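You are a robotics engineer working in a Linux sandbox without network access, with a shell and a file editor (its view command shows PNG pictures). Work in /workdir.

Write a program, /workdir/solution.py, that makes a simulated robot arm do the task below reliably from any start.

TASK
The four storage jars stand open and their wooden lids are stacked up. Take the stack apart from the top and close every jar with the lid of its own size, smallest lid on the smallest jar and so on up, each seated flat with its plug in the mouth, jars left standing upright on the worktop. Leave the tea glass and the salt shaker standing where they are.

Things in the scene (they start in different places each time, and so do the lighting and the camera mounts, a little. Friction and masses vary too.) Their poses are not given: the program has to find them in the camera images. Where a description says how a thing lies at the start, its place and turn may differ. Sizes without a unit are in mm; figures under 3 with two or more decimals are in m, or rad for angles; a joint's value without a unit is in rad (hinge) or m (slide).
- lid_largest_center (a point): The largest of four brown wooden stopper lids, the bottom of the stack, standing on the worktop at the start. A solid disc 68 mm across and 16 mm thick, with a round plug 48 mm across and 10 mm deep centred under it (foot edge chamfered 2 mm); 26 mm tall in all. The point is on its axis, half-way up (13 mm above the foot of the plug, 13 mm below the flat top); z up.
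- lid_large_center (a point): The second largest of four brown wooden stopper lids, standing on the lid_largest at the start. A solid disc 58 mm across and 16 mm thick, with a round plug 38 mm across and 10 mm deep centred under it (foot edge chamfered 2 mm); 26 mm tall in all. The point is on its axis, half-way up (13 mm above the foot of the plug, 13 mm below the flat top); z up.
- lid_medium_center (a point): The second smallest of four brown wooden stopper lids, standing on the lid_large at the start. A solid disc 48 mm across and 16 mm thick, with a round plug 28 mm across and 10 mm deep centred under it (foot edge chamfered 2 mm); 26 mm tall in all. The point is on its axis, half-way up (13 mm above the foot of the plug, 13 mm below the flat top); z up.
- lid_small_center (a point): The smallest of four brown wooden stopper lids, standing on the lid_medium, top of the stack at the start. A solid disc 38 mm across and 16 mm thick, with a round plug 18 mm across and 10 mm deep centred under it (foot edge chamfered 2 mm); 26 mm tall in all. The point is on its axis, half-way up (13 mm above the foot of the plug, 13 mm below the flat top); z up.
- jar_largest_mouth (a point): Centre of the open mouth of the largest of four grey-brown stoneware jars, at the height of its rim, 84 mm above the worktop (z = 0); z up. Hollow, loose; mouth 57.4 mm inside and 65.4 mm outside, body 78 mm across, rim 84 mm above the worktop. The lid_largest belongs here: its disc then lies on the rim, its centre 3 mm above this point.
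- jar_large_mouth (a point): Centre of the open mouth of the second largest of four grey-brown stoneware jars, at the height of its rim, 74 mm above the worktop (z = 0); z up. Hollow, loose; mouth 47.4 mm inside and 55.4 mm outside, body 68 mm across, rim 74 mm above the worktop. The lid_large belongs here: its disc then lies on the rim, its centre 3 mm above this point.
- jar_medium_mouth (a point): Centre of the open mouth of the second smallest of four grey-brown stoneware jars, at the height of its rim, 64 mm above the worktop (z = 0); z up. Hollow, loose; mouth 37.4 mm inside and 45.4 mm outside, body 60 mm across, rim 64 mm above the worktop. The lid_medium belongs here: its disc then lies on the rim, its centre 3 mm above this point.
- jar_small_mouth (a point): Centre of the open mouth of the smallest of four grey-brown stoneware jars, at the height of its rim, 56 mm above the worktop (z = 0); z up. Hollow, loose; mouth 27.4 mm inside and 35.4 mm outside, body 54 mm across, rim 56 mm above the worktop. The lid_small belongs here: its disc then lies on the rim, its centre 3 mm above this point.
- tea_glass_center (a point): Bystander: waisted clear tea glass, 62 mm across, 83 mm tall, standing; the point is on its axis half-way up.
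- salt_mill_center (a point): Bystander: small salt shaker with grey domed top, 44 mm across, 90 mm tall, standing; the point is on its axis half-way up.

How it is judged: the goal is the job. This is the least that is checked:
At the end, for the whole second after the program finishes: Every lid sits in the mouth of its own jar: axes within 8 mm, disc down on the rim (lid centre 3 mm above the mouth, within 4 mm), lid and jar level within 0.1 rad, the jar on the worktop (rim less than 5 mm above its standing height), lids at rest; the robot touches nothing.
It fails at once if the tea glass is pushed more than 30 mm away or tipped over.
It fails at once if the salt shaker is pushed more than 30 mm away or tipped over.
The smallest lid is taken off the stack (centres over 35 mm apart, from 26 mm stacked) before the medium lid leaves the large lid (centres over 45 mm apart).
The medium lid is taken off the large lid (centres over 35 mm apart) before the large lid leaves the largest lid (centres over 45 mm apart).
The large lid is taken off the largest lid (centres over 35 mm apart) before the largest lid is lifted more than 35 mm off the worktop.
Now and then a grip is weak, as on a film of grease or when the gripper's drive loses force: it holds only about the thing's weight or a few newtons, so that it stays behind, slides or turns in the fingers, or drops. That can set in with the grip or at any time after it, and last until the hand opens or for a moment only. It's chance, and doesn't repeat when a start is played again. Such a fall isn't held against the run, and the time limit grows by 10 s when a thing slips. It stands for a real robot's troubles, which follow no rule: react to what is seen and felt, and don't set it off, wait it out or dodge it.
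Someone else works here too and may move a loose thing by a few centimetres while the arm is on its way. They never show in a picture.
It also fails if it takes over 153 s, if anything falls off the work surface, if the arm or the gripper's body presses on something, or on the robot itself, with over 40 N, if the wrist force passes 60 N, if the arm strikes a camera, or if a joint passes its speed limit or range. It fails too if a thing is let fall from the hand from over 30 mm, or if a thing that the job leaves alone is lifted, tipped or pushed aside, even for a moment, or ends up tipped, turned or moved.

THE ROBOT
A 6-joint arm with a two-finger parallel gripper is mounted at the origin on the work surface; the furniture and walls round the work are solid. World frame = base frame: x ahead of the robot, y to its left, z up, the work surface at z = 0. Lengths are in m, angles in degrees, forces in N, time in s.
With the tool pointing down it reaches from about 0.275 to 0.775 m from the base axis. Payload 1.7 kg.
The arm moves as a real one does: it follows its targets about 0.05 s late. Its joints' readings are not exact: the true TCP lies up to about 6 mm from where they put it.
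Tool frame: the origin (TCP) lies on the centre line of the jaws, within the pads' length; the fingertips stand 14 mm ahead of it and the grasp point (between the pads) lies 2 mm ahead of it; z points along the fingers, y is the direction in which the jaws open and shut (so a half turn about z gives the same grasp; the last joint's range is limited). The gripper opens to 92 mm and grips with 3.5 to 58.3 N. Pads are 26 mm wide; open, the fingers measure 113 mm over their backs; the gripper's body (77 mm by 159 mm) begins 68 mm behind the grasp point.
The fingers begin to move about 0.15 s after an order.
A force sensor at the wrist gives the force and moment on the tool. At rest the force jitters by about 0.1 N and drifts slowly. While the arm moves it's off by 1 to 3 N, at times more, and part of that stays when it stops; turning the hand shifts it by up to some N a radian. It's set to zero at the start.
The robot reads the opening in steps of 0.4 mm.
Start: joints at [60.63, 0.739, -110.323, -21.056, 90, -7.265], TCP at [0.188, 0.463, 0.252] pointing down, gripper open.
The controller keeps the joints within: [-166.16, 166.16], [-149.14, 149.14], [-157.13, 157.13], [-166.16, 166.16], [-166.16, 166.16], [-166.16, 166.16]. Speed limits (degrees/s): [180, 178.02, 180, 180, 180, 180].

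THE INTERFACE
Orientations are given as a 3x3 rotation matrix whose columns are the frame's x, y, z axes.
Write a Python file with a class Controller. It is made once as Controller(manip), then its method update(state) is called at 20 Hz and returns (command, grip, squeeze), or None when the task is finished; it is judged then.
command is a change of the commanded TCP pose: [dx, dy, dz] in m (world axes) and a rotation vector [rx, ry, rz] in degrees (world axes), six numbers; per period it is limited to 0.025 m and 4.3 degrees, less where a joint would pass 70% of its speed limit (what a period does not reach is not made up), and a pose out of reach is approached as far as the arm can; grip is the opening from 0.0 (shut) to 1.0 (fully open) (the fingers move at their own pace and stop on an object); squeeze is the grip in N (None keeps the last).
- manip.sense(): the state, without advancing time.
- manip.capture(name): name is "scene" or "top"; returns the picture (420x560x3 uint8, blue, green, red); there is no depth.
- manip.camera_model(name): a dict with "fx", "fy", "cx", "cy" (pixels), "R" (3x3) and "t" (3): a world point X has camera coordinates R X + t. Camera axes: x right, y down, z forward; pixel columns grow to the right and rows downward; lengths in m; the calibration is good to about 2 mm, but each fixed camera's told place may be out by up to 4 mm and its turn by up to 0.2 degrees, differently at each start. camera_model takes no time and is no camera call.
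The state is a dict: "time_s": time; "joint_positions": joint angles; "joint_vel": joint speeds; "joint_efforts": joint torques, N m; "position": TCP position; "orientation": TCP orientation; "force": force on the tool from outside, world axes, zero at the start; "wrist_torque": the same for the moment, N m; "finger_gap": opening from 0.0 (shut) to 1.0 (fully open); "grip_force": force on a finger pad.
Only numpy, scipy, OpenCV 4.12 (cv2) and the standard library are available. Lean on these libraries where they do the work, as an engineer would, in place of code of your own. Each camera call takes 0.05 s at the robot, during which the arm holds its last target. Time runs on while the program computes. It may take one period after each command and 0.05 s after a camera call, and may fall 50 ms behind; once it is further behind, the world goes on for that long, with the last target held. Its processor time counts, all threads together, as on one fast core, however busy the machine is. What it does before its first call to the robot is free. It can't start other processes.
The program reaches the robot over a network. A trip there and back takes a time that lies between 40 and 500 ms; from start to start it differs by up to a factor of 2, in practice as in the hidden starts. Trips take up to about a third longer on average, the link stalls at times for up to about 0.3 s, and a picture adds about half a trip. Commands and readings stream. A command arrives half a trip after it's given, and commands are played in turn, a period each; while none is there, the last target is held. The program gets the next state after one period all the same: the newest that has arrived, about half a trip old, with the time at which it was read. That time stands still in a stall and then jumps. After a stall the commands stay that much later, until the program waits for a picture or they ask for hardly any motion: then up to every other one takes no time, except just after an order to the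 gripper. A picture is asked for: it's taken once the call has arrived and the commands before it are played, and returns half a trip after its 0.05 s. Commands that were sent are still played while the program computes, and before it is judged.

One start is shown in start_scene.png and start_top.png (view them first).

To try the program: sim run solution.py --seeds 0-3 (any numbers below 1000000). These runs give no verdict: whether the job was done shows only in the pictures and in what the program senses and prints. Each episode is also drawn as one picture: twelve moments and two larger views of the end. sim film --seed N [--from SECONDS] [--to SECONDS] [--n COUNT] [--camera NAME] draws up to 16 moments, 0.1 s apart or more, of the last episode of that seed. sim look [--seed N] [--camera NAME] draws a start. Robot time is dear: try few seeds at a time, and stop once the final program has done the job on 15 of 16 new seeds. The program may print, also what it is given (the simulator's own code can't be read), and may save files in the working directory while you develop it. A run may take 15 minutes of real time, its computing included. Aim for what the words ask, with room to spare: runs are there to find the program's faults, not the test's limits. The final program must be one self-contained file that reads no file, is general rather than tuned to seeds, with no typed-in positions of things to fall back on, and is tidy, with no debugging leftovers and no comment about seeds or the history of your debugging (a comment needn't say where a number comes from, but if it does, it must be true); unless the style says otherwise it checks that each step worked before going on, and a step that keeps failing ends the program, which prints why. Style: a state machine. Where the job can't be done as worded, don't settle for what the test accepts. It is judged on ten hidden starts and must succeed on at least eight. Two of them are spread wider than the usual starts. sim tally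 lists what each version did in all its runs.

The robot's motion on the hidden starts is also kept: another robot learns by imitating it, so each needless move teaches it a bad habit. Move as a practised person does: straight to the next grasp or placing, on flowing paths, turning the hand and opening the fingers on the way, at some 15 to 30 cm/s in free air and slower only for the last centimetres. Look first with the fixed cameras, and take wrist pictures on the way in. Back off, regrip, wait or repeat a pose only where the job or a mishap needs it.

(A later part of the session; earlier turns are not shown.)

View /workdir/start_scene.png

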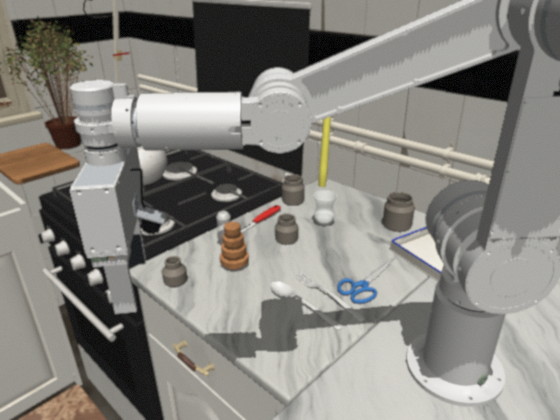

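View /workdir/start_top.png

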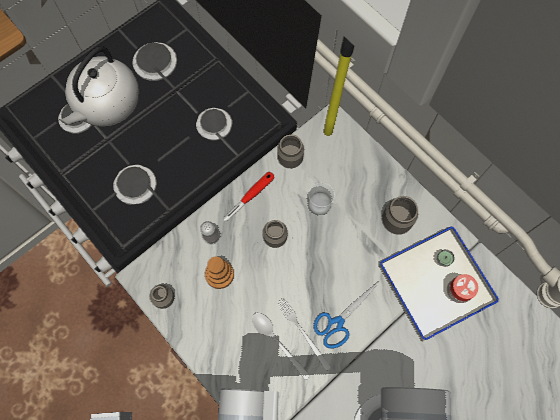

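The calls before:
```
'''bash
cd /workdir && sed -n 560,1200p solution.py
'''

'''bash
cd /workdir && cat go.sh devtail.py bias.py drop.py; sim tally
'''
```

```text

@dataclass
class Lid:
    """What is believed of a lid. Lids that are stacked share the key of the lowest."""
    key: tuple
    z: float
    axis: np.ndarray = field(default_factory=UP.copy)
    status: str = LOOSE
    felt: bool = False          # it was felt to come down on the rim at the right height


# ---------------------------------------------------------------- paths

def clearance(points, solids):
    """Least distance of each set of points (..., n, 3) from the wall, its pipes and the solids."""
    out, low, high = WALL_PIPES
    wall, (x, y, z) = points @ WALL_NORMAL + WALL_OFFSET, np.moveaxis(points, -1, 0)
    distance = np.minimum(wall, np.maximum(wall - out, np.maximum(low - z, z - high)))
    low, high = np.array([x.min(), y.min()]) - 0.06, np.array([x.max(), y.max()]) + 0.06
    for solid in solids:
        if (low < solid.at[:2]).all() and (solid.at[:2] < high).all():
            radius, _, top = solid.extent()
            sideways = np.sqrt((x - solid.at[0]) ** 2 + (y - solid.at[1]) ** 2) - radius
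            distance = np.minimum(distance, np.maximum(sideways, z - top))
    return distance.min(-1)


def rounded(corners, radius):
    """Evenly spaced points along a polyline with its corners rounded."""
    points, t = [corners[0]], np.linspace(0, 1, 30)[:, None]
    for i in range(1, len(corners) - 1):
        before, corner, after = corners[i - 1:i + 2]
        back = min(radius, np.linalg.norm(before - corner) * (0.7 if i == 1 else 0.5))
        ahead = min(radius, np.linalg.norm(after - corner) * (0.9 if i == len(corners) - 2 else 0.5))
        a, b = corner + back * unit(before - corner), corner + ahead * unit(after - corner)
        points.extend((1 - t) ** 2 * a + 2 * t * (1 - t) * corner + t ** 2 * b)
    points = np.array(points + [corners[-1]])
    s = np.append(0, np.cumsum(np.linalg.norm(np.diff(points, axis=0), axis=1)))
    even = np.linspace(0, s[-1], max(int(s[-1] / 0.002), 12))
    return np.column_stack([np.interp(even, s, c) for c in points.T])


def timed(poses, speed):
    """One pose (x, y, z, yaw, lean) per period, within the speed and acceleration limits."""
    ds = np.linalg.norm(np.diff(poses[:, :3], axis=0), axis=1).mean() + 1e-7
    bend = np.linalg.norm(np.gradient(np.gradient(poses[:, :3], axis=0), axis=0), axis=1) / ds ** 2
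    turn = np.linalg.norm(np.gradient(poses[:, 3:], axis=0), axis=1) / ds
    joint = abs(np.gradient(arm_of(poses[:, :3], attitude(*poses[:, 3:].T))[0], axis=0)).max(1) / ds
    v = np.minimum(speed, np.min([np.sqrt(1.5 * ACCELERATION / (bend + 1e-6)),
                                  TURN_RATE / (turn + 1e-6), JOINT_RATE / (joint + 1e-6)], axis=0))
    v[0] = v[-1] = 0
    for order in (range(len(v)), range(len(v) - 1, -1, -1)):
        for i, j in itertools.pairwise(order):
            v[j] = min(v[j], np.sqrt(v[i] ** 2 + 2 * ACCELERATION * ds))
    t = np.append(0, np.cumsum(2 * ds / (v[1:] + v[:-1])))
    count = int(np.ceil(t[-1] / PERIOD))
    samples = np.column_stack([np.interp(np.arange(-1, count + 3) * t[-1] / count, t, c) for c in poses.T])
    return convolve1d(samples, [0.14, 0.23, 0.26, 0.23, 0.14], axis=0, mode="nearest")


def best_aim(aim, struck, depth):
    """Where the mouth most likely takes the plug, given the places at which it did not."""
    grid = np.dstack(np.meshgrid(*[np.arange(-20, 21) * 0.001] * 2, [0.0])).reshape(41, 41, 3)
    chance = np.exp(-0.5 * ((grid @ depth / 0.0035) ** 2 + (grid @ np.cross(UP, depth) / 0.0022) ** 2))
    for p in struck:
        chance[np.linalg.norm((aim + grid - p) * FLAT, axis=-1) < PLAY + 0.0005] *= 0.02
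    fits = np.maximum(PLAY + 0.001 - np.linalg.norm(grid, axis=-1), 0)
    return aim + grid.reshape(-1, 3)[cv2.filter2D(chance, -1, fits, borderType=cv2.BORDER_CONSTANT).argmax()]


# ---------------------------------------------------------------- what is known of the scene

class World:
    """Beliefs about the things, and how pictures change them."""

    def __init__(self, cameras):
        self.est = Estimate(cameras)
        self.lids = [Lid(("lid", 3), LID_H * (3.5 - k)) for k in range(4)]
        self.bystanders, self.fixtures = [], []
        self.twist = 0.0            # of the held lid, see held_axis
        self.hand = None            # TCP reading, orientation and gap when the last picture was taken

    def having(self, *statuses):
        return [k for k, lid in enumerate(self.lids) if lid.status in statuses]

    def jar(self, k):
        return jar_at(k, self.est["jar", k])

    def lid(self, k):
        lid = self.lids[k]
        if lid.status == SEATED:
            return Solid(lid_shape(k), self.jar(k).at + SEAT * UP, rim=JAR_H[k])
        if lid.status == HELD:
            p, R, _ = self.hand
            return Solid(lid_shape(k), self.est.held_centre(p, R), R @ held_axis(self.twist))
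        return Solid(lid_shape(k), np.append(self.est[lid.key], lid.z), lid.axis)

    def heap(self, k):
        """Lid k and the lids it is stacked on."""
        return [self.lid(j) for j in self.having(LOOSE) if j >= k and self.lids[j].key == self.lids[k].key]

    def things(self):
        return ([self.jar(k) for k in range(4)] + [self.lid(k) for k in self.having(LOOSE, SEATED)]
                + self.bystanders + self.fixtures)

    def hiding(self, camera, point, hand=None):
        """Hulls of the robot and of the things that may stand between the camera and the point."""
        p, R, gap = hand or self.hand
        limit = apart(point, camera.origin) - 0.03
        nearer = [s for s in self.things() if apart(s.at, point) < 0.25 and apart(s.at, camera.origin) < limit]
        return robot_hulls(p + self.est.arm_error(p), R, gap) + hulls_of(nearer)

    def survey(self, top, scene):
        """Find everything in the first pictures."""
        options = [top.candidates(lambda place: [jar_at(k, place)], "grey", 5) for k in range(4)]
        choices = [choice for choice in itertools.product(*options)
                   if all(apart(a[1], b[1]) > 0.05 for a, b in itertools.combinations(choice, 2))]
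        jars = max(choices, key=lambda choice: sum(quality for quality, _ in choice), default=None)
        if jars is None or min(quality for quality, _ in jars) < 0.5:
            raise GiveUp("the four jars were not all found")
        stacks = top.candidates(stack_at, "wood", 4)
        if not stacks or stacks[0][0] < 0.5:
            raise GiveUp("the stack of lids was not found")
        taken = [p for _, p in jars] + [stacks[0][1]]
        for key, p in zip([("jar", k) for k in range(4)] + [("lid", 3)], taken):
            self.est.reset(key, p[:2], 0.02)
        shakers = top.candidates(lambda place: [Solid(SHAKER, np.append(place[:2], 0.0))], "grey", 10)
        self.bystanders = [Solid(SHAKER, p) for _, p in shakers if all(apart(p, q) > 0.05 for q in taken)][:1]
        self.bystanders.append(Solid(GLASS, top.find_glass(taken + [s.at for s in self.bystanders])))
        self.fixtures = top.find_gas_pipe()
        for picture in (top, scene):
            self.track_heap(picture, 0)
            for k in range(4):
                self.track_jar(picture, k, fuse=True)

    def track(self, picture, key, solids, channel, hidden, fuse):
        """Look for solids where they should be. Only the top camera may re-place them if they have moved."""
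        at = solids[0].at
        hidden = hidden + self.hiding(picture.camera, at)

        def point():
            return np.append(self.est[key], at[2])

        seen = picture.find(solids, channel, 8, hidden)
        if seen.visible < 0.22:
            return HIDDEN
        if fuse and seen.quality > 0.45 and self.est.see(picture, point, seen, 4.0):
            return FOUND
        sharp = picture.name == "top" and seen.quality > 0.7 and seen.visible > 0.7
        if seen.quality > 0.3 and abs(seen.pixel - picture.camera.project(at)).max() < (0.9 if sharp else 1.6):
            return FOUND
        if picture.name == "top":
            seen = picture.find(solids, channel, 30, hidden)
            place = picture.camera.on_plane(seen.pixel, at[2])
            free = all(apart(s.at, place) > 0.04 for s in self.things() if apart(s.at, at) > 0.015)
            if seen.quality > 0.65 and seen.visible > 0.35 and free:
                self.est.reset(key, place[:2], 0.02)
                self.est.see(picture, point, seen)
                return FOUND
        return MISSING

    def track_jar(self, picture, k, fuse=False):
        lids = [self.lid(j) for j in self.having(HELD, SEATED) if j == k or self.lids[j].status == HELD]
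        return self.track(picture, ("jar", k), [self.jar(k)], "grey", hulls_of(lids), fuse)

    def track_heap(self, picture, k):
        key = self.lids[k].key
        others = [self.lid(j) for j in self.having(LOOSE) if self.lids[j].key != key]
        self.est.loosen(key, 0.001)
        return self.track(picture, key, self.heap(k), "wood", hulls_of(others), fuse=True)

    def track_held(self, scene, k):
        """Measure the held lid, allowing for its having turned or slid; returns the sighting or None."""
        p, R, _ = self.hand
        lid = self.lid(k)
        hidden = self.hiding(scene.camera, lid.at)
        if scene.camera.exposure([lid], hidden) > 0.6:
            fit = self.fit([scene], k, lid.at)
            fitted, cost = fit.refine(lid)
            x, _, z = R.T @ fitted.axis
            twist = np.arctan2(x, -z)
            if fit.gain(fitted, cost) and abs(twist - self.twist) > 1.6 * TILT_SEEN[k] - 0.1:
                self.est.loosen("held", [0.002, 0, 0.002], DISC * (held_axis(self.twist) - held_axis(twist)))
                self.twist = twist
        seen = scene.find([self.lid(k)], "wood", 9, hidden)
        if seen.visible < 0.2 or seen.quality < 0.4:
            return None
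        seen.cov = seen.cov + np.diag([0.0, 0.8]) ** 2
        if not self.est.see(scene, lambda: self.est.held_centre(p, R), seen, 3.5):
            self.est.loosen("held", [0.002, 0.001, 0.006])
            self.est.see(scene, lambda: self.est.held_centre(p, R), seen)
        return seen

    def fit(self, pictures, k, place):
        views = [(picture, self.hiding(picture.camera, place)) for picture in pictures]
        return LidFit(k, place, views, [self.lid(j) for j in self.having(LOOSE, SEATED) if j != k])

    def wood_share(self, pictures, k):
        """How much of loose lid k's image shows wood, leaving out the lids under it; None if it is hidden."""
        lid, wood, area = self.lid(k), 0.0, 0.0
        under = hulls_of(self.lid(j) for j in self.having(LOOSE) if j > k)
        for picture in pictures:
            camera = picture.camera
            window = camera.frame(lid.hulls(), 2)
            own = camera.paint(lid.hulls(), *window) * camera.unhidden(under + self.hiding(camera, lid.at), *window)
            wood, area = wood + (own * picture.wood_cover(*window)).sum(), area + own.sum()
        return wood / area if area > 25 else None

    def lies_as_believed(self, pictures, k):
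        """Whether loose lid k's own outline bears out its believed pose."""
        lid = self.lid(k)
        if (self.wood_share(pictures, k) or 0.0) < 0.65:
            return False
        seen, _ = self.fit(pictures, k, lid.at).refine(lid, lid.extent()[1])
        return apart(seen.at, lid.at) < 0.005 and seen.axis @ lid.axis > 0.95

    def check_seat(self, picture, k, tolerance=0.0063):
        """Whether lid k is seen flat on its jar: FOUND, MISSING or HIDDEN; and the sighting."""
        lid, camera = self.lid(k), picture.camera
        hidden = self.hiding(camera, lid.at)
        seen = picture.find([lid], "wood", 8, hidden)
        if seen.visible < 0.45:
            return HIDDEN, seen
        miss = camera.miss(seen.pixel, lid.at) / (tolerance, tolerance if picture.name == "top" else 0.005)
        if seen.quality < 0.35 or np.linalg.norm(miss) > 1:
            return MISSING, seen
        if picture.name == "scene" and not self.lids[k].felt and self.looks_cocked(picture, k, seen):
            return MISSING, seen
        return FOUND, seen

    def looks_cocked(self, scene, k, seen):
        """Whether lid k, seen in about the right place, rests tilted with its plug on the rim."""
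        lid, camera = self.lid(k), scene.camera
        hidden = self.hiding(camera, lid.at)
        away = unit(UP + PLUG_H / (2 * MOUTH_R[k] + 0.004) * unit((lid.at - camera.origin) * FLAT))
        if scene.find([replace(lid, axis=away)], "wood", 8, hidden).quality > max(seen.quality + 0.07, 0.8):
            return True
        return (camera.exposure([lid], hidden) > 0.7
                and self.fit([scene], k, lid.at).refine(lid)[0].axis[2] < np.cos(TILT_SEEN[k]))

    def try_in_jar(self, top, scene, k):
        """Count a lost lid as seated if it has come to lie properly in its own jar."""
        self.lids[k] = Lid(("lid", k), 0.0, status=SEATED)
        verdict, seen = self.check_seat(top, k, PLAY)
        if verdict != FOUND or seen.quality < 0.7 or self.check_seat(scene, k)[0] == MISSING:
            self.lids[k].status = LOST

    def search_for(self, top, scene, k):
        """Try lid k on the worktop, the other lids and the open jars; yields (gain, k, lid, on a flat support)."""
        flat = [(self.lid(j).at + LID_H * UP, self.lid(j).extent()[2]) for j in self.having(LOOSE) if j > k][:1]
        flat += [(self.lid(j).at + LID_H * UP, self.lid(j).extent()[2]) for j in self.having(SEATED)
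                 if self.overlaid(scene, j)]
        for pixel in top.stray_wood(hulls_of(self.lid(j) for j in self.having(LOOSE, SEATED))):
            place = top.camera.on_plane(pixel, 0.018)
            if in_region(place):
                flat.append((place, 0.0))
            for j in set(range(4)) - set(self.having(SEATED)):
                place = top.camera.on_plane(pixel, JAR_H[j] + 0.010)
                if apart(place, self.jar(j).at) < JAR_R[j]:
                    fit = self.fit((top, scene), k, place)
                    lid, cost = fit.refine(Solid(lid_shape(k), place - DISC * UP, rim=JAR_H[j]))
                    yield fit.gain(lid, cost), k, lid, False
        for place, floor in flat:
            lid, gain = self.fit((top, scene), k, place).search(floor)
            yield gain, k, lid, True

    def overlaid(self, scene, k):
        """Whether there is wood just above lid k, as if another lid lay on it."""
        above = Solid(lid_shape(0), self.lid(k).at + LID_H * UP)
        window = scene.camera.frame(above.hulls(), 2)
        own = scene.camera.paint(above.hulls(), *window) * scene.camera.unhidden(self.lid(k).hulls(), *window)
        return (own * scene.wood_cover(*window)).sum() > 0.3 * own.sum()

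    def adopt(self, top, scene, k, lid, flat):
        """Take a fitted pose as that of lid k; flat says that it rests on a flat support."""
        if (flat and stable_axis(lid.axis) @ lid.axis > 0.97) or lid.axis[2] > 0.995:
            lid.axis = stable_axis(lid.axis)
        self.lids[k] = Lid(("lid", k), lid.at[2], lid.axis)
< truncated lines 279-341 >
...axis, yaw):
    """The axis' tilt about the jaw axis, in the sense of the hand's lean."""
    return np.arctan2(-(axis[0] * np.cos(yaw) + axis[1] * np.sin(yaw)), axis[2])


def grip_point(lid, yaw, lean):
    """The TCP for gripping the lid's disc, the fingertips clear of what the lid rests on."""
    p = lid.at + DISC * lid.axis - GRIP_DEPTH * attitude(yaw, lean)[..., 2]
    p[..., 2] = np.maximum(p[..., 2], lid.extent()[1] + 0.004 + fingertip_drop(lean))
    return p


class Planner:
    """Chooses yaw and lean so that the hand clears everything and the scene camera sees the lid."""

    def __init__(self, world):
        self.world = world

    def costs(self, lid, leans, gap):
        """The cost of having the hand at the lid, for each of YAWS."""
        R, p = attitude(YAWS, leans), grip_point(lid, YAWS, leans)
        points = p[:, None] + hand_points(gap) @ R.transpose(0, 2, 1)
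        others = [s for s in self.world.things() if apart(s.at, lid.at) > 0.02]
        room = np.minimum(clearance(points, others), clearance(points + 0.05 * UP, self.world.fixtures))
        view = lid.at - self.world.est.told["scene"].origin
        return ((np.maximum(0.014 - room, 0) / 0.005) ** 2 + np.sin(YAWS - np.arctan2(view[1], view[0])) ** 2
                + 2.5 * abs(leans) + 100 * ~workable(p, R))

    def seat_costs(self, k, lean):
        return self.costs(Solid(lid_shape(k), self.world.jar(k).at + SEAT * UP), lean, release_gap(k))

    def take(self, k, yaw_now):
        """Yaw, lean and twist for taking lid k. A lid that can't go straight to its jar is turned by stages."""
        lid = self.world.lid(k)
        tilts = tilt_of(lid.axis, YAWS)
        base = 60 * (attitude(YAWS, 0.0)[..., 1] @ lid.axis) ** 2 + 0.2 * abs(YAWS - yaw_now)
        best = (np.inf,)
        for twist in np.radians([0, 8, 16, 24, -12, -24]):
            if best[0] > 1.0 + 5 * abs(twist):
                leans = wrap(tilts + twist)
                onward = (self.seat_costs(k, twist) + 1.5 * abs(YAWS - YAWS[:, None])).min(1)
                total = base + self.costs(lid, leans, opening(k)) + onward + 100 * (abs(leans) > TABLE_LEAN)
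                best = min(best, min(zip(total, YAWS, leans, itertools.repeat(twist))))
        if lid.axis[2] < 0.95:
            for lean in (0.0, TABLE_LEAN, -TABLE_LEAN):
                twists = wrap(lean - tilts)
                stages = 1 + np.round(abs(twists) / (np.pi / 2))
                total = base + self.costs(lid, lean, opening(k)) + 7 * stages
                best = min(best, min(zip(total, YAWS, itertools.repeat(lean), twists)))
        if best[0] > 45:
            raise GiveUp(f"there is no room for the hand at the {NAMES[k]} lid")
        return best[1:]

    def seat(self, k, yaw_now):
        """The yaw for seating the held lid."""
        return YAWS[(self.seat_costs(k, self.world.twist) + 1.5 * abs(YAWS - yaw_now)).argmin()]

    def stand(self, k, spots, pose):
        """Where and how to stand the held lid on the worktop: its centre, the yaw and the lean."""
        twist, things = self.world.twist, self.world.things()
        tilt = -np.pi / 2 * np.round(twist / (np.pi / 2))
        lean, height = twist + tilt, -Solid(lid_shape(k), np.zeros(3), held_axis(tilt)).extent()[1]
        spots = [(spot, min(bare, 0.06), min(apart(spot, s.at) for s in things)) for spot, bare in spots]
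        spots.sort(key=lambda entry: 0.1 * apart(entry[0], pose) - entry[1] - min(entry[2], 0.14))
        options, tried = [], []
        for spot, bare, nearest in spots:
            if nearest > 0.075 and len(tried) < 14 and all(apart(spot, other) > 0.04 for other in tried):
                tried.append(spot)
                lid = Solid(lid_shape(k), spot + height * UP)
                total = (self.costs(lid, lean, release_gap(k)) + 0.2 * abs(YAWS - pose[3])
                         + 3 * apart(spot, pose) + 100 * (0.06 - bare))
                if tilt:        # leave room for the next stage too
                    total += self.costs(lid, np.sign(tilt) * TABLE_LEAN, opening(k))
                options.append((total.min(), lid.at, YAWS[total.argmin()], lean))
        best = min(options, key=lambda option: option[0], default=(np.inf,))
        if best[0] > 45:
            raise GiveUp(f"there is no free place to turn the {NAMES[k]} lid over")
        return best[1:]

    def exposure(self, name, solids, pose, gap):
        """How much of the solids the camera would see with the hand at the pose."""
        camera = self.world.est.camera(name)
        hand = pose[:3], attitude(*pose[3:]), gap
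        return camera.exposure(solids, self.world.hiding(camera, solids[0].at, hand))

    def out_of_sight(self, solids, pose, gap):
        return all(self.exposure(name, solids, pose, gap) < 0.3 for name in ("scene", "top"))

    def viewpoint(self, solids, start, height, angles, gap):
        """A pose near the solids, as far as may be on the way there, in which the top camera sees them."""
        target = solids[0].at
        poses = [np.array([target[0] + radius * c.real, target[1] + radius * c.imag, height, *angles])
                 for radius in (0.07, 0.10, 0.13, 0.17, 0.22) for c in CIRCLE[::2]]
        poses.sort(key=lambda pose: apart(start, pose) + 2 * apart(pose, target))
        R = attitude(*angles)
        points = hand_points(gap) @ R.T
        for pose in poses:
            if (np.hypot(pose[0], pose[1]) > 0.33 and workable(pose[:3], R)
                    and clearance(pose[:3] + points, self.world.fixtures) > 0.015
                    and self.exposure("top", solids, pose, gap) > 0.85):
                return pose
        return None

    def route(self, start, goal, height, gap):
        """Poses along a rounded path that rises, crosses and comes down, turning on the way."""
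        if apart(start, goal) < 0.03 and abs(goal[3] - start[3]) < 0.2:
            height = min(height, max(start[2], goal[2] + 0.01))
        rise, fall = ([np.append(end[:2], height)] if end[2] < height - 0.004 else [] for end in (start, goal))
        middle = ((rise or [start[:3]])[0] + (fall or [goal[:3]])[0]) / 2
        to_open_space = unit((np.append(np.mean(REGION, axis=1), 0) - middle) * FLAT)
        hand, options = hand_points(gap), []
        for bow in (0.0, 0.03, 0.06, 0.10, 0.15):
            via = [middle + bow * to_open_space] if bow else []
            points = rounded([start[:3], *rise, *via, *fall, goal[:3]], 0.035)
            steps = np.diff(points, axis=0) * (1, 1, 0.02)
            along = np.append(0, np.cumsum(np.linalg.norm(steps, axis=1)))
            along /= along[-1] + 1e-9
            share = 0.5 * along + 0.5 * along ** 2 * (3 - 2 * along)
            poses = np.column_stack([points, start[3:] + np.outer(share, goal[3:] - start[3:])])
            probes = poses[np.linspace(0, len(poses) - 1, 24).astype(int)]
            R = attitude(*probes[:, 3:].T)
            room = clearance(probes[:, None, :3] + hand @ R.transpose(0, 2, 1), self.world.fixtures)
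            fault = max(min(room[0], room[-1], 0.012) - 0.003 - room.min(), 0) + 0.01 * (~workable(probes[:, :3], R)).sum()
            if fault == 0:
                return poses
            options.append((fault + 0.05 * bow, poses))
        return min(options, key=lambda option: option[0])[1]


# ---------------------------------------------------------------- the state machine

class Controller:
    """Each state is a generator that yields commands and returns the next state."""

    def __init__(self, manip):
        self.manip, self.state = manip, manip.sense()
        self.world = World({name: Camera(manip.camera_model(name)) for name in ("top", "scene")})
        self.est, self.planner = self.world.est, Planner(self.world)
        self.R = np.array(self.state["orientation"])
        self.pose = np.append(self.state["position"], [np.arctan2(self.R[1, 0], self.R[0, 0]), 0.0])
        self.home, self.velocity, self.gap = self.pose, np.zeros(5), FULL_GAP
        self.k = 0                  # the lid in work
        self.take_as = None         # yaw, lean and twist chosen for taking it
        self.seat_yaw = None
        self.target_checked = False     # the top camera has just seen where the hand is going
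        self.strikes = 0            # how often, in this grip, the plug has met the rim
        self.struck = []            # where the lid's centre was then
        self.last_seated = None     # lid and TCP pose at the last seating
        self.confirmed = set()      # lids that have been seen in their jars
        self.overview = None        # the last top picture with the arm out of the way
        self.troubles = Counter()
        self.commands = self.run()

    def update(self, state):
        self.state = state
        return next(self.commands, None)

    def run(self):
        self.overview = self.look("top")
        try:
            self.world.survey(self.overview, self.look("scene"))
            state = self.next_lid()
            while state:
                state = yield from state()
            print("All four jars are closed.")
        except GiveUp as reason:
            print(f"Stopped: {reason}.")

    def trouble(self, what, limit=4):
        """Report a mishap, and end the program if it keeps happening to this lid."""
        message = f"{NAMES[self.k]} lid: {what}"
        print(f"{self.state['time_s']:.1f} s, {message}")
        self.troubles[message] += 1
        if self.troubles[message] > limit:
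            raise GiveUp(f"{message}, again and again")

    # ---- sensing

    @property
    def finger_gap(self):
        return self.state["finger_gap"] * FULL_GAP

    def note_hand(self):
        self.world.hand = self.state["position"], self.state["orientation"], self.finger_gap

    def look(self, name):
        image = self.manip.capture(name)
        self.state = self.manip.sense()
        self.note_hand()
        return Picture(name, image, self.est.camera(name))

    def lid_gone(self):
        return bool(self.world.having(HELD)) and self.finger_gap < 2 * LID_R[self.k] - 0.006

    def seats_hold(self, picture):
        """Check the lids not yet confirmed. Only the scene camera can confirm one whose seating wasn't felt."""
        for k in set(self.world.having(SEATED)) - self.confirmed:
            verdict, _ = self.world.check_seat(picture, k)
            if verdict == MISSING:
                self.trouble(f"the {NAMES[k]} lid doesn't look seated")
                return False
            if verdict == FOUND and (picture.name == "scene" or self.world.lids[k].felt):
                self.confirmed.add(k)
        return True

    def watch_jars(self, top):
        return [self.world.track_jar(top, k) for k in range(4)]

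    # ---- moving

    def step(self, pose):
        R = attitude(*pose[3:])
        command = np.append(pose[:3] - self.pose[:3], Rotation.from_matrix(R @ self.R.T).as_rotvec(degrees=True))
        self.velocity, self.pose, self.R = pose - self.pose, pose, R
        return command, self.gap / FULL_GAP, SQUEEZE

    def wait(self, seconds, until=lambda: False):
        for _ in range(round(seconds / PERIOD)):
            if until():
                break
            yield self.step(self.pose)
        return until()

    def follow(self, poses, speed, until=lambda: False):
        """Play a path; returns True if the condition cut it short."""
        for pose in timed(poses, speed):
            yield self.step(pose)
            if until():
                return True
        return False

    def glide(self, corners, speed, until=lambda: False):
        points = rounded([self.pose[:3], *corners], 0.01)
        return (yield from self.follow(np.column_stack([points, np.tile(self.pose[3:], (len(points), 1))]), speed, until))

    def travel_height(self, lean):
        tallest = max(s.extent()[2] for s in self.world.things() if s not in self.world.fixtures)
        hang = fingertip_drop(lean)
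        if self.world.having(HELD):
            level = abs(self.world.twist) <= SEAT_LEAN
            hang = GRIP_DEPTH + (DISC + LID_H / 2 if level else LID_R[self.k] + DISC)
        return tallest + 0.018 + hang

    def fly(self, goal, gap=None):
        """Go over everything to the goal pose, setting the fingers on the way. False if the lid is lost."""
        start, height = self.pose, self.travel_height(max(abs(self.pose[4]), abs(goal[4])))
        for pose in timed(self.planner.route(start, goal, height, gap or self.finger_gap), SPEED):
            if gap and (pose[2] > start[2] + 0.025 or apart(pose, start) > 0.02):
                self.gap = gap
            yield self.step(pose)
            if self.lid_gone():
                for _ in range(6):
                    yield self.step(self.pose + 0.65 * self.velocity)
                return False
        self.gap = gap or self.gap
        return True

    def catch_up(self):
        """At rest after a flight: take over the arm's position if it did not get where it was sent."""
        if np.linalg.norm(self.state["position"] - self.pose[:3]) > 0.005:
            self.pose = np.append(self.state["position"], self.pose[3:])

    def feel_down(self, goal, beyond):
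        """Lower the held lid until it touches; returns the height of that above the goal, or None."""
        rest = self.state["force"][2]

        def touched():
            return self.state["force"][2] - rest > TOUCH or self.lid_gone()

        corners = [np.append(goal[:2], min(goal[2] + 0.014, self.pose[2] - 0.002)), goal - beyond * UP]
        points = rounded([self.pose[:3], *corners], 0.01)
        poses = np.column_stack([points, np.tile(self.pose[3:], (len(points), 1))])
        speeds = np.interp(points[:, 2] - goal[2], [0.001, 0.006], [0.014, 0.035])
        if not ((yield from self.follow(poses, speeds, touched)) or (yield from self.wait(0.3, touched))):
            return None
        self.note_hand()
        yield self.stop_pressing()
        return self.pose[2] - goal[2]

    def stop_pressing(self):
        """Take back the part of a descent that was commanded beyond the contact."""
        return self.step(np.array([*self.pose[:2], self.state["position"][2], *self.pose[3:]]))

    def reading_for(self, p):
        return p - self.est.arm_error(p)

    def tcp_for_held(self, centre, yaw, lean):
        return self.reading_for(centre - attitude(yaw, lean) @ self.est["held"])

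    def go_and_look(self, solids, angles, gap=None):
        """Take a top picture of the solids from a pose that leaves them in view; None if the lid is lost."""
        height = self.travel_height(angles[1])
        pose = self.planner.viewpoint(solids, self.pose, height, angles, gap or self.finger_gap)
        if not (yield from self.fly(self.parking_pose() if pose is None else pose, gap)):
            return None
        top = self.look("top")
        self.catch_up()
        return top

    def parking_pose(self):
        return np.append(self.home[:3], [max(self.pose[3], np.radians(-50)), 0.0])
```

```text
cat solution.py devtail.py $2 > dev.py; sim run dev.py --seeds $1 > run.txt; cat run.txt >> allruns.txt; grep -vE "drawn|printed" run.txt; python3 off.py $(grep " key" run.txt | awk '{print $2}')

import pickle as _pk, time as _tm
_Base = Controller
class _M:
    def __init__(s, m): s.m = m; s.pics = []
    def sense(s): return s.m.sense()
    def camera_model(s, n): return s.m.camera_model(n)
    def capture(s, n):
        im = s.m.capture(n); s.pics.append((n, im, s.m.sense())); return im
def _spy(cls, name, fmt):
    f = getattr(cls, name)
    def g(self, *a, **k):
        r = f(self, *a, **k); t = fmt(self, a, r)
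        if t: print('     ', name, t)
        return r
    setattr(cls, name, g)
_spy(Planner, 'take', lambda s, a, r: f"{a[0]} {np.degrees(r).round()}")
_spy(Planner, 'stand', lambda s, a, r: f"{r[0].round(3)} {np.degrees(r[1:]).round()}")
_spy(World, 'track', lambda s, a, r: r == MISSING and f"{a[0].name} {a[1]} {r}")
_spy(World, 'wood_share', lambda s, a, r: f"{a[1]} {r}")
_spy(LidFit, 'search', lambda s, a, r: f"{a} {r[0].at.round(3)} {r[0].axis.round(2)} {r[1]:.0f}")
_spy(World, 'adopt', lambda s, a, r: f"{a[2]} {s.lids[a[2]].status} {s.lid(a[2]).at.round(4)} {s.lid(a[2]).axis.round(2)}")
_spy(World, 'lies_as_believed', lambda s, a, r: f"{a[1]} {r}")
_spy(World, 'check_seat', lambda s, a, r: r[0] == MISSING and f"{a[0].name} {a[1]} {r[0]} {(a[0].camera.miss(r[1].pixel, s.lid(a[1]).at)*1000).round(1)} q{r[1].quality:.2f}")
class Controller(_Base):
    def __init__(s, m):
        s.log = []; s.w = _M(m); super().__init__(s.w); s.tail = None
    def feel_down(s, goal, beyond):
        r = yield from super().feel_down(goal, beyond)
        print(f"      touch {s.k} t={s.state['time_s']:.1f}", None if r is None else round(r * 1000, 1))
        return r
    def look_at_jar(s): print('      look_at_jar', round(s.state['time_s'], 1)); return (yield from super().look_at_jar())
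    def look_at_lid(s): print('      look_at_lid', round(s.state['time_s'], 1)); return (yield from super().look_at_lid())
    def _end(s):
        print('end at', round(s.state['time_s'], 1))
        s.world.lids = [l if l.status != HELD else Lid(l.key, 0, status=LOST) for l in s.world.lids]
        yield from s.fly(s.parking_pose()); s.look('scene'); s.look('top')
    def update(s, st):
        t = _tm.process_time(); out = None
        try:
            if s.tail is None: out = super().update(st)
        except Exception:
            import traceback; print(traceback.format_exc())
        if out is None:
            s.state = st; s.tail = s.tail or s._end(); out = next(s.tail, None)
        s.log.append((st, s.pose[:3].copy(), s.gap, _tm.process_time() - t))
        if out is None:
            key = int(s.w.pics[0][1].astype(np.int64).sum())
            print('key', key, 'slow', [round(l[3], 2) for l in s.log if l[3] > .09])
            _pk.dump(dict(log=s.log, pics=s.w.pics, cams={n: s.w.camera_model(n) for n in ('top', 'scene')}, jars=[s.world.jar(k).at for k in range(4)]), open(f'data/r_{key}.pkl', 'wb'))
        return out

_Log = Controller
class Controller(_Log):
    """first go at each of the lids misaimed; one of them is let go on the rim"""
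    done = ()
    def feel_down(s, goal, beyond):
        h = int(s.w.pics[0][1].astype(np.int64).sum()) // 7
        if s.k not in s.done:
            s.done += (s.k,)
            a = (h + s.k) % 4 * np.pi / 2 - 0.55
            e = 0.0078 * np.array([np.cos(a), np.sin(a), 0]); print('      BIAS', s.k, (e * 1000).round(1))
            if s.k == h // 4 % 4:
                print('      LET GO'); yield from s.glide([goal + e + 0.012 * UP], 0.03); s.note_hand(); return 0.0
            s.est.loosen(('jar', s.k), 0.0, e[:2] * 0); s.est.loosen('held', 0.0, -s.R.T @ e)
            goal = goal + e
        return (yield from super().feel_down(goal, beyond))

_Log = Controller
class Controller(_Log):
    dropped = 0
    def step(s, pose):
        c, g, f = super().step(pose)
        h = int(s.w.pics[0][1].astype(np.int64).sum())
        if s.dropped < 12 and (s.dropped or (s.world.having(HELD) and s.k == h % 4 and apart(pose, s.est['lid', 3]) > 0.03 + 0.01 * (h // 4 % 6))):
            s.dropped += 1
            if s.dropped == 1: print('      DROP', s.k, pose[:3].round(3))
            if s.dropped < 5: g = (2 * LID_R[s.k] + 0.004) / FULL_GAP
        return c, g, f
version 1, probe.py: 16 runs, on seeds 0-15; peak wrist force 0 N, highest fall 0 mm, largest shift of a thing to be left alone 3 mm
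version 2, dev.py: 2 runs, on seeds 0-1; peak wrist force 14 N, highest fall 0 mm, largest shift of a thing to be left alone 2 mm
version 3, dev.py: 8 runs, on seeds 2-9; peak wrist force 22 N, highest fall 0 mm, largest shift of a thing to be left alone 2 mm
version 4, dev.py: 16 runs, on seeds 7-22; peak wrist force 32 N, highest fall 1 mm, largest shift of a thing to be left alone 2 mm
version 5, dev.py: 4 runs, on seeds 22-25; peak wrist force 20 N, highest fall 88 mm, largest shift of a thing to be left alone 2 mm
version 6, dev.py: 4 runs, on seeds 26-29; peak wrist force 18 N, highest fall 4 mm, largest shift of a thing to be left alone 2 mm
version 7, dev.py: 2 runs, on seeds 28-29; peak wrist force 16 N, highest fall 1 mm, largest shift of a thing to be left alone 2 mm
The program as it stands hasn't run.
```

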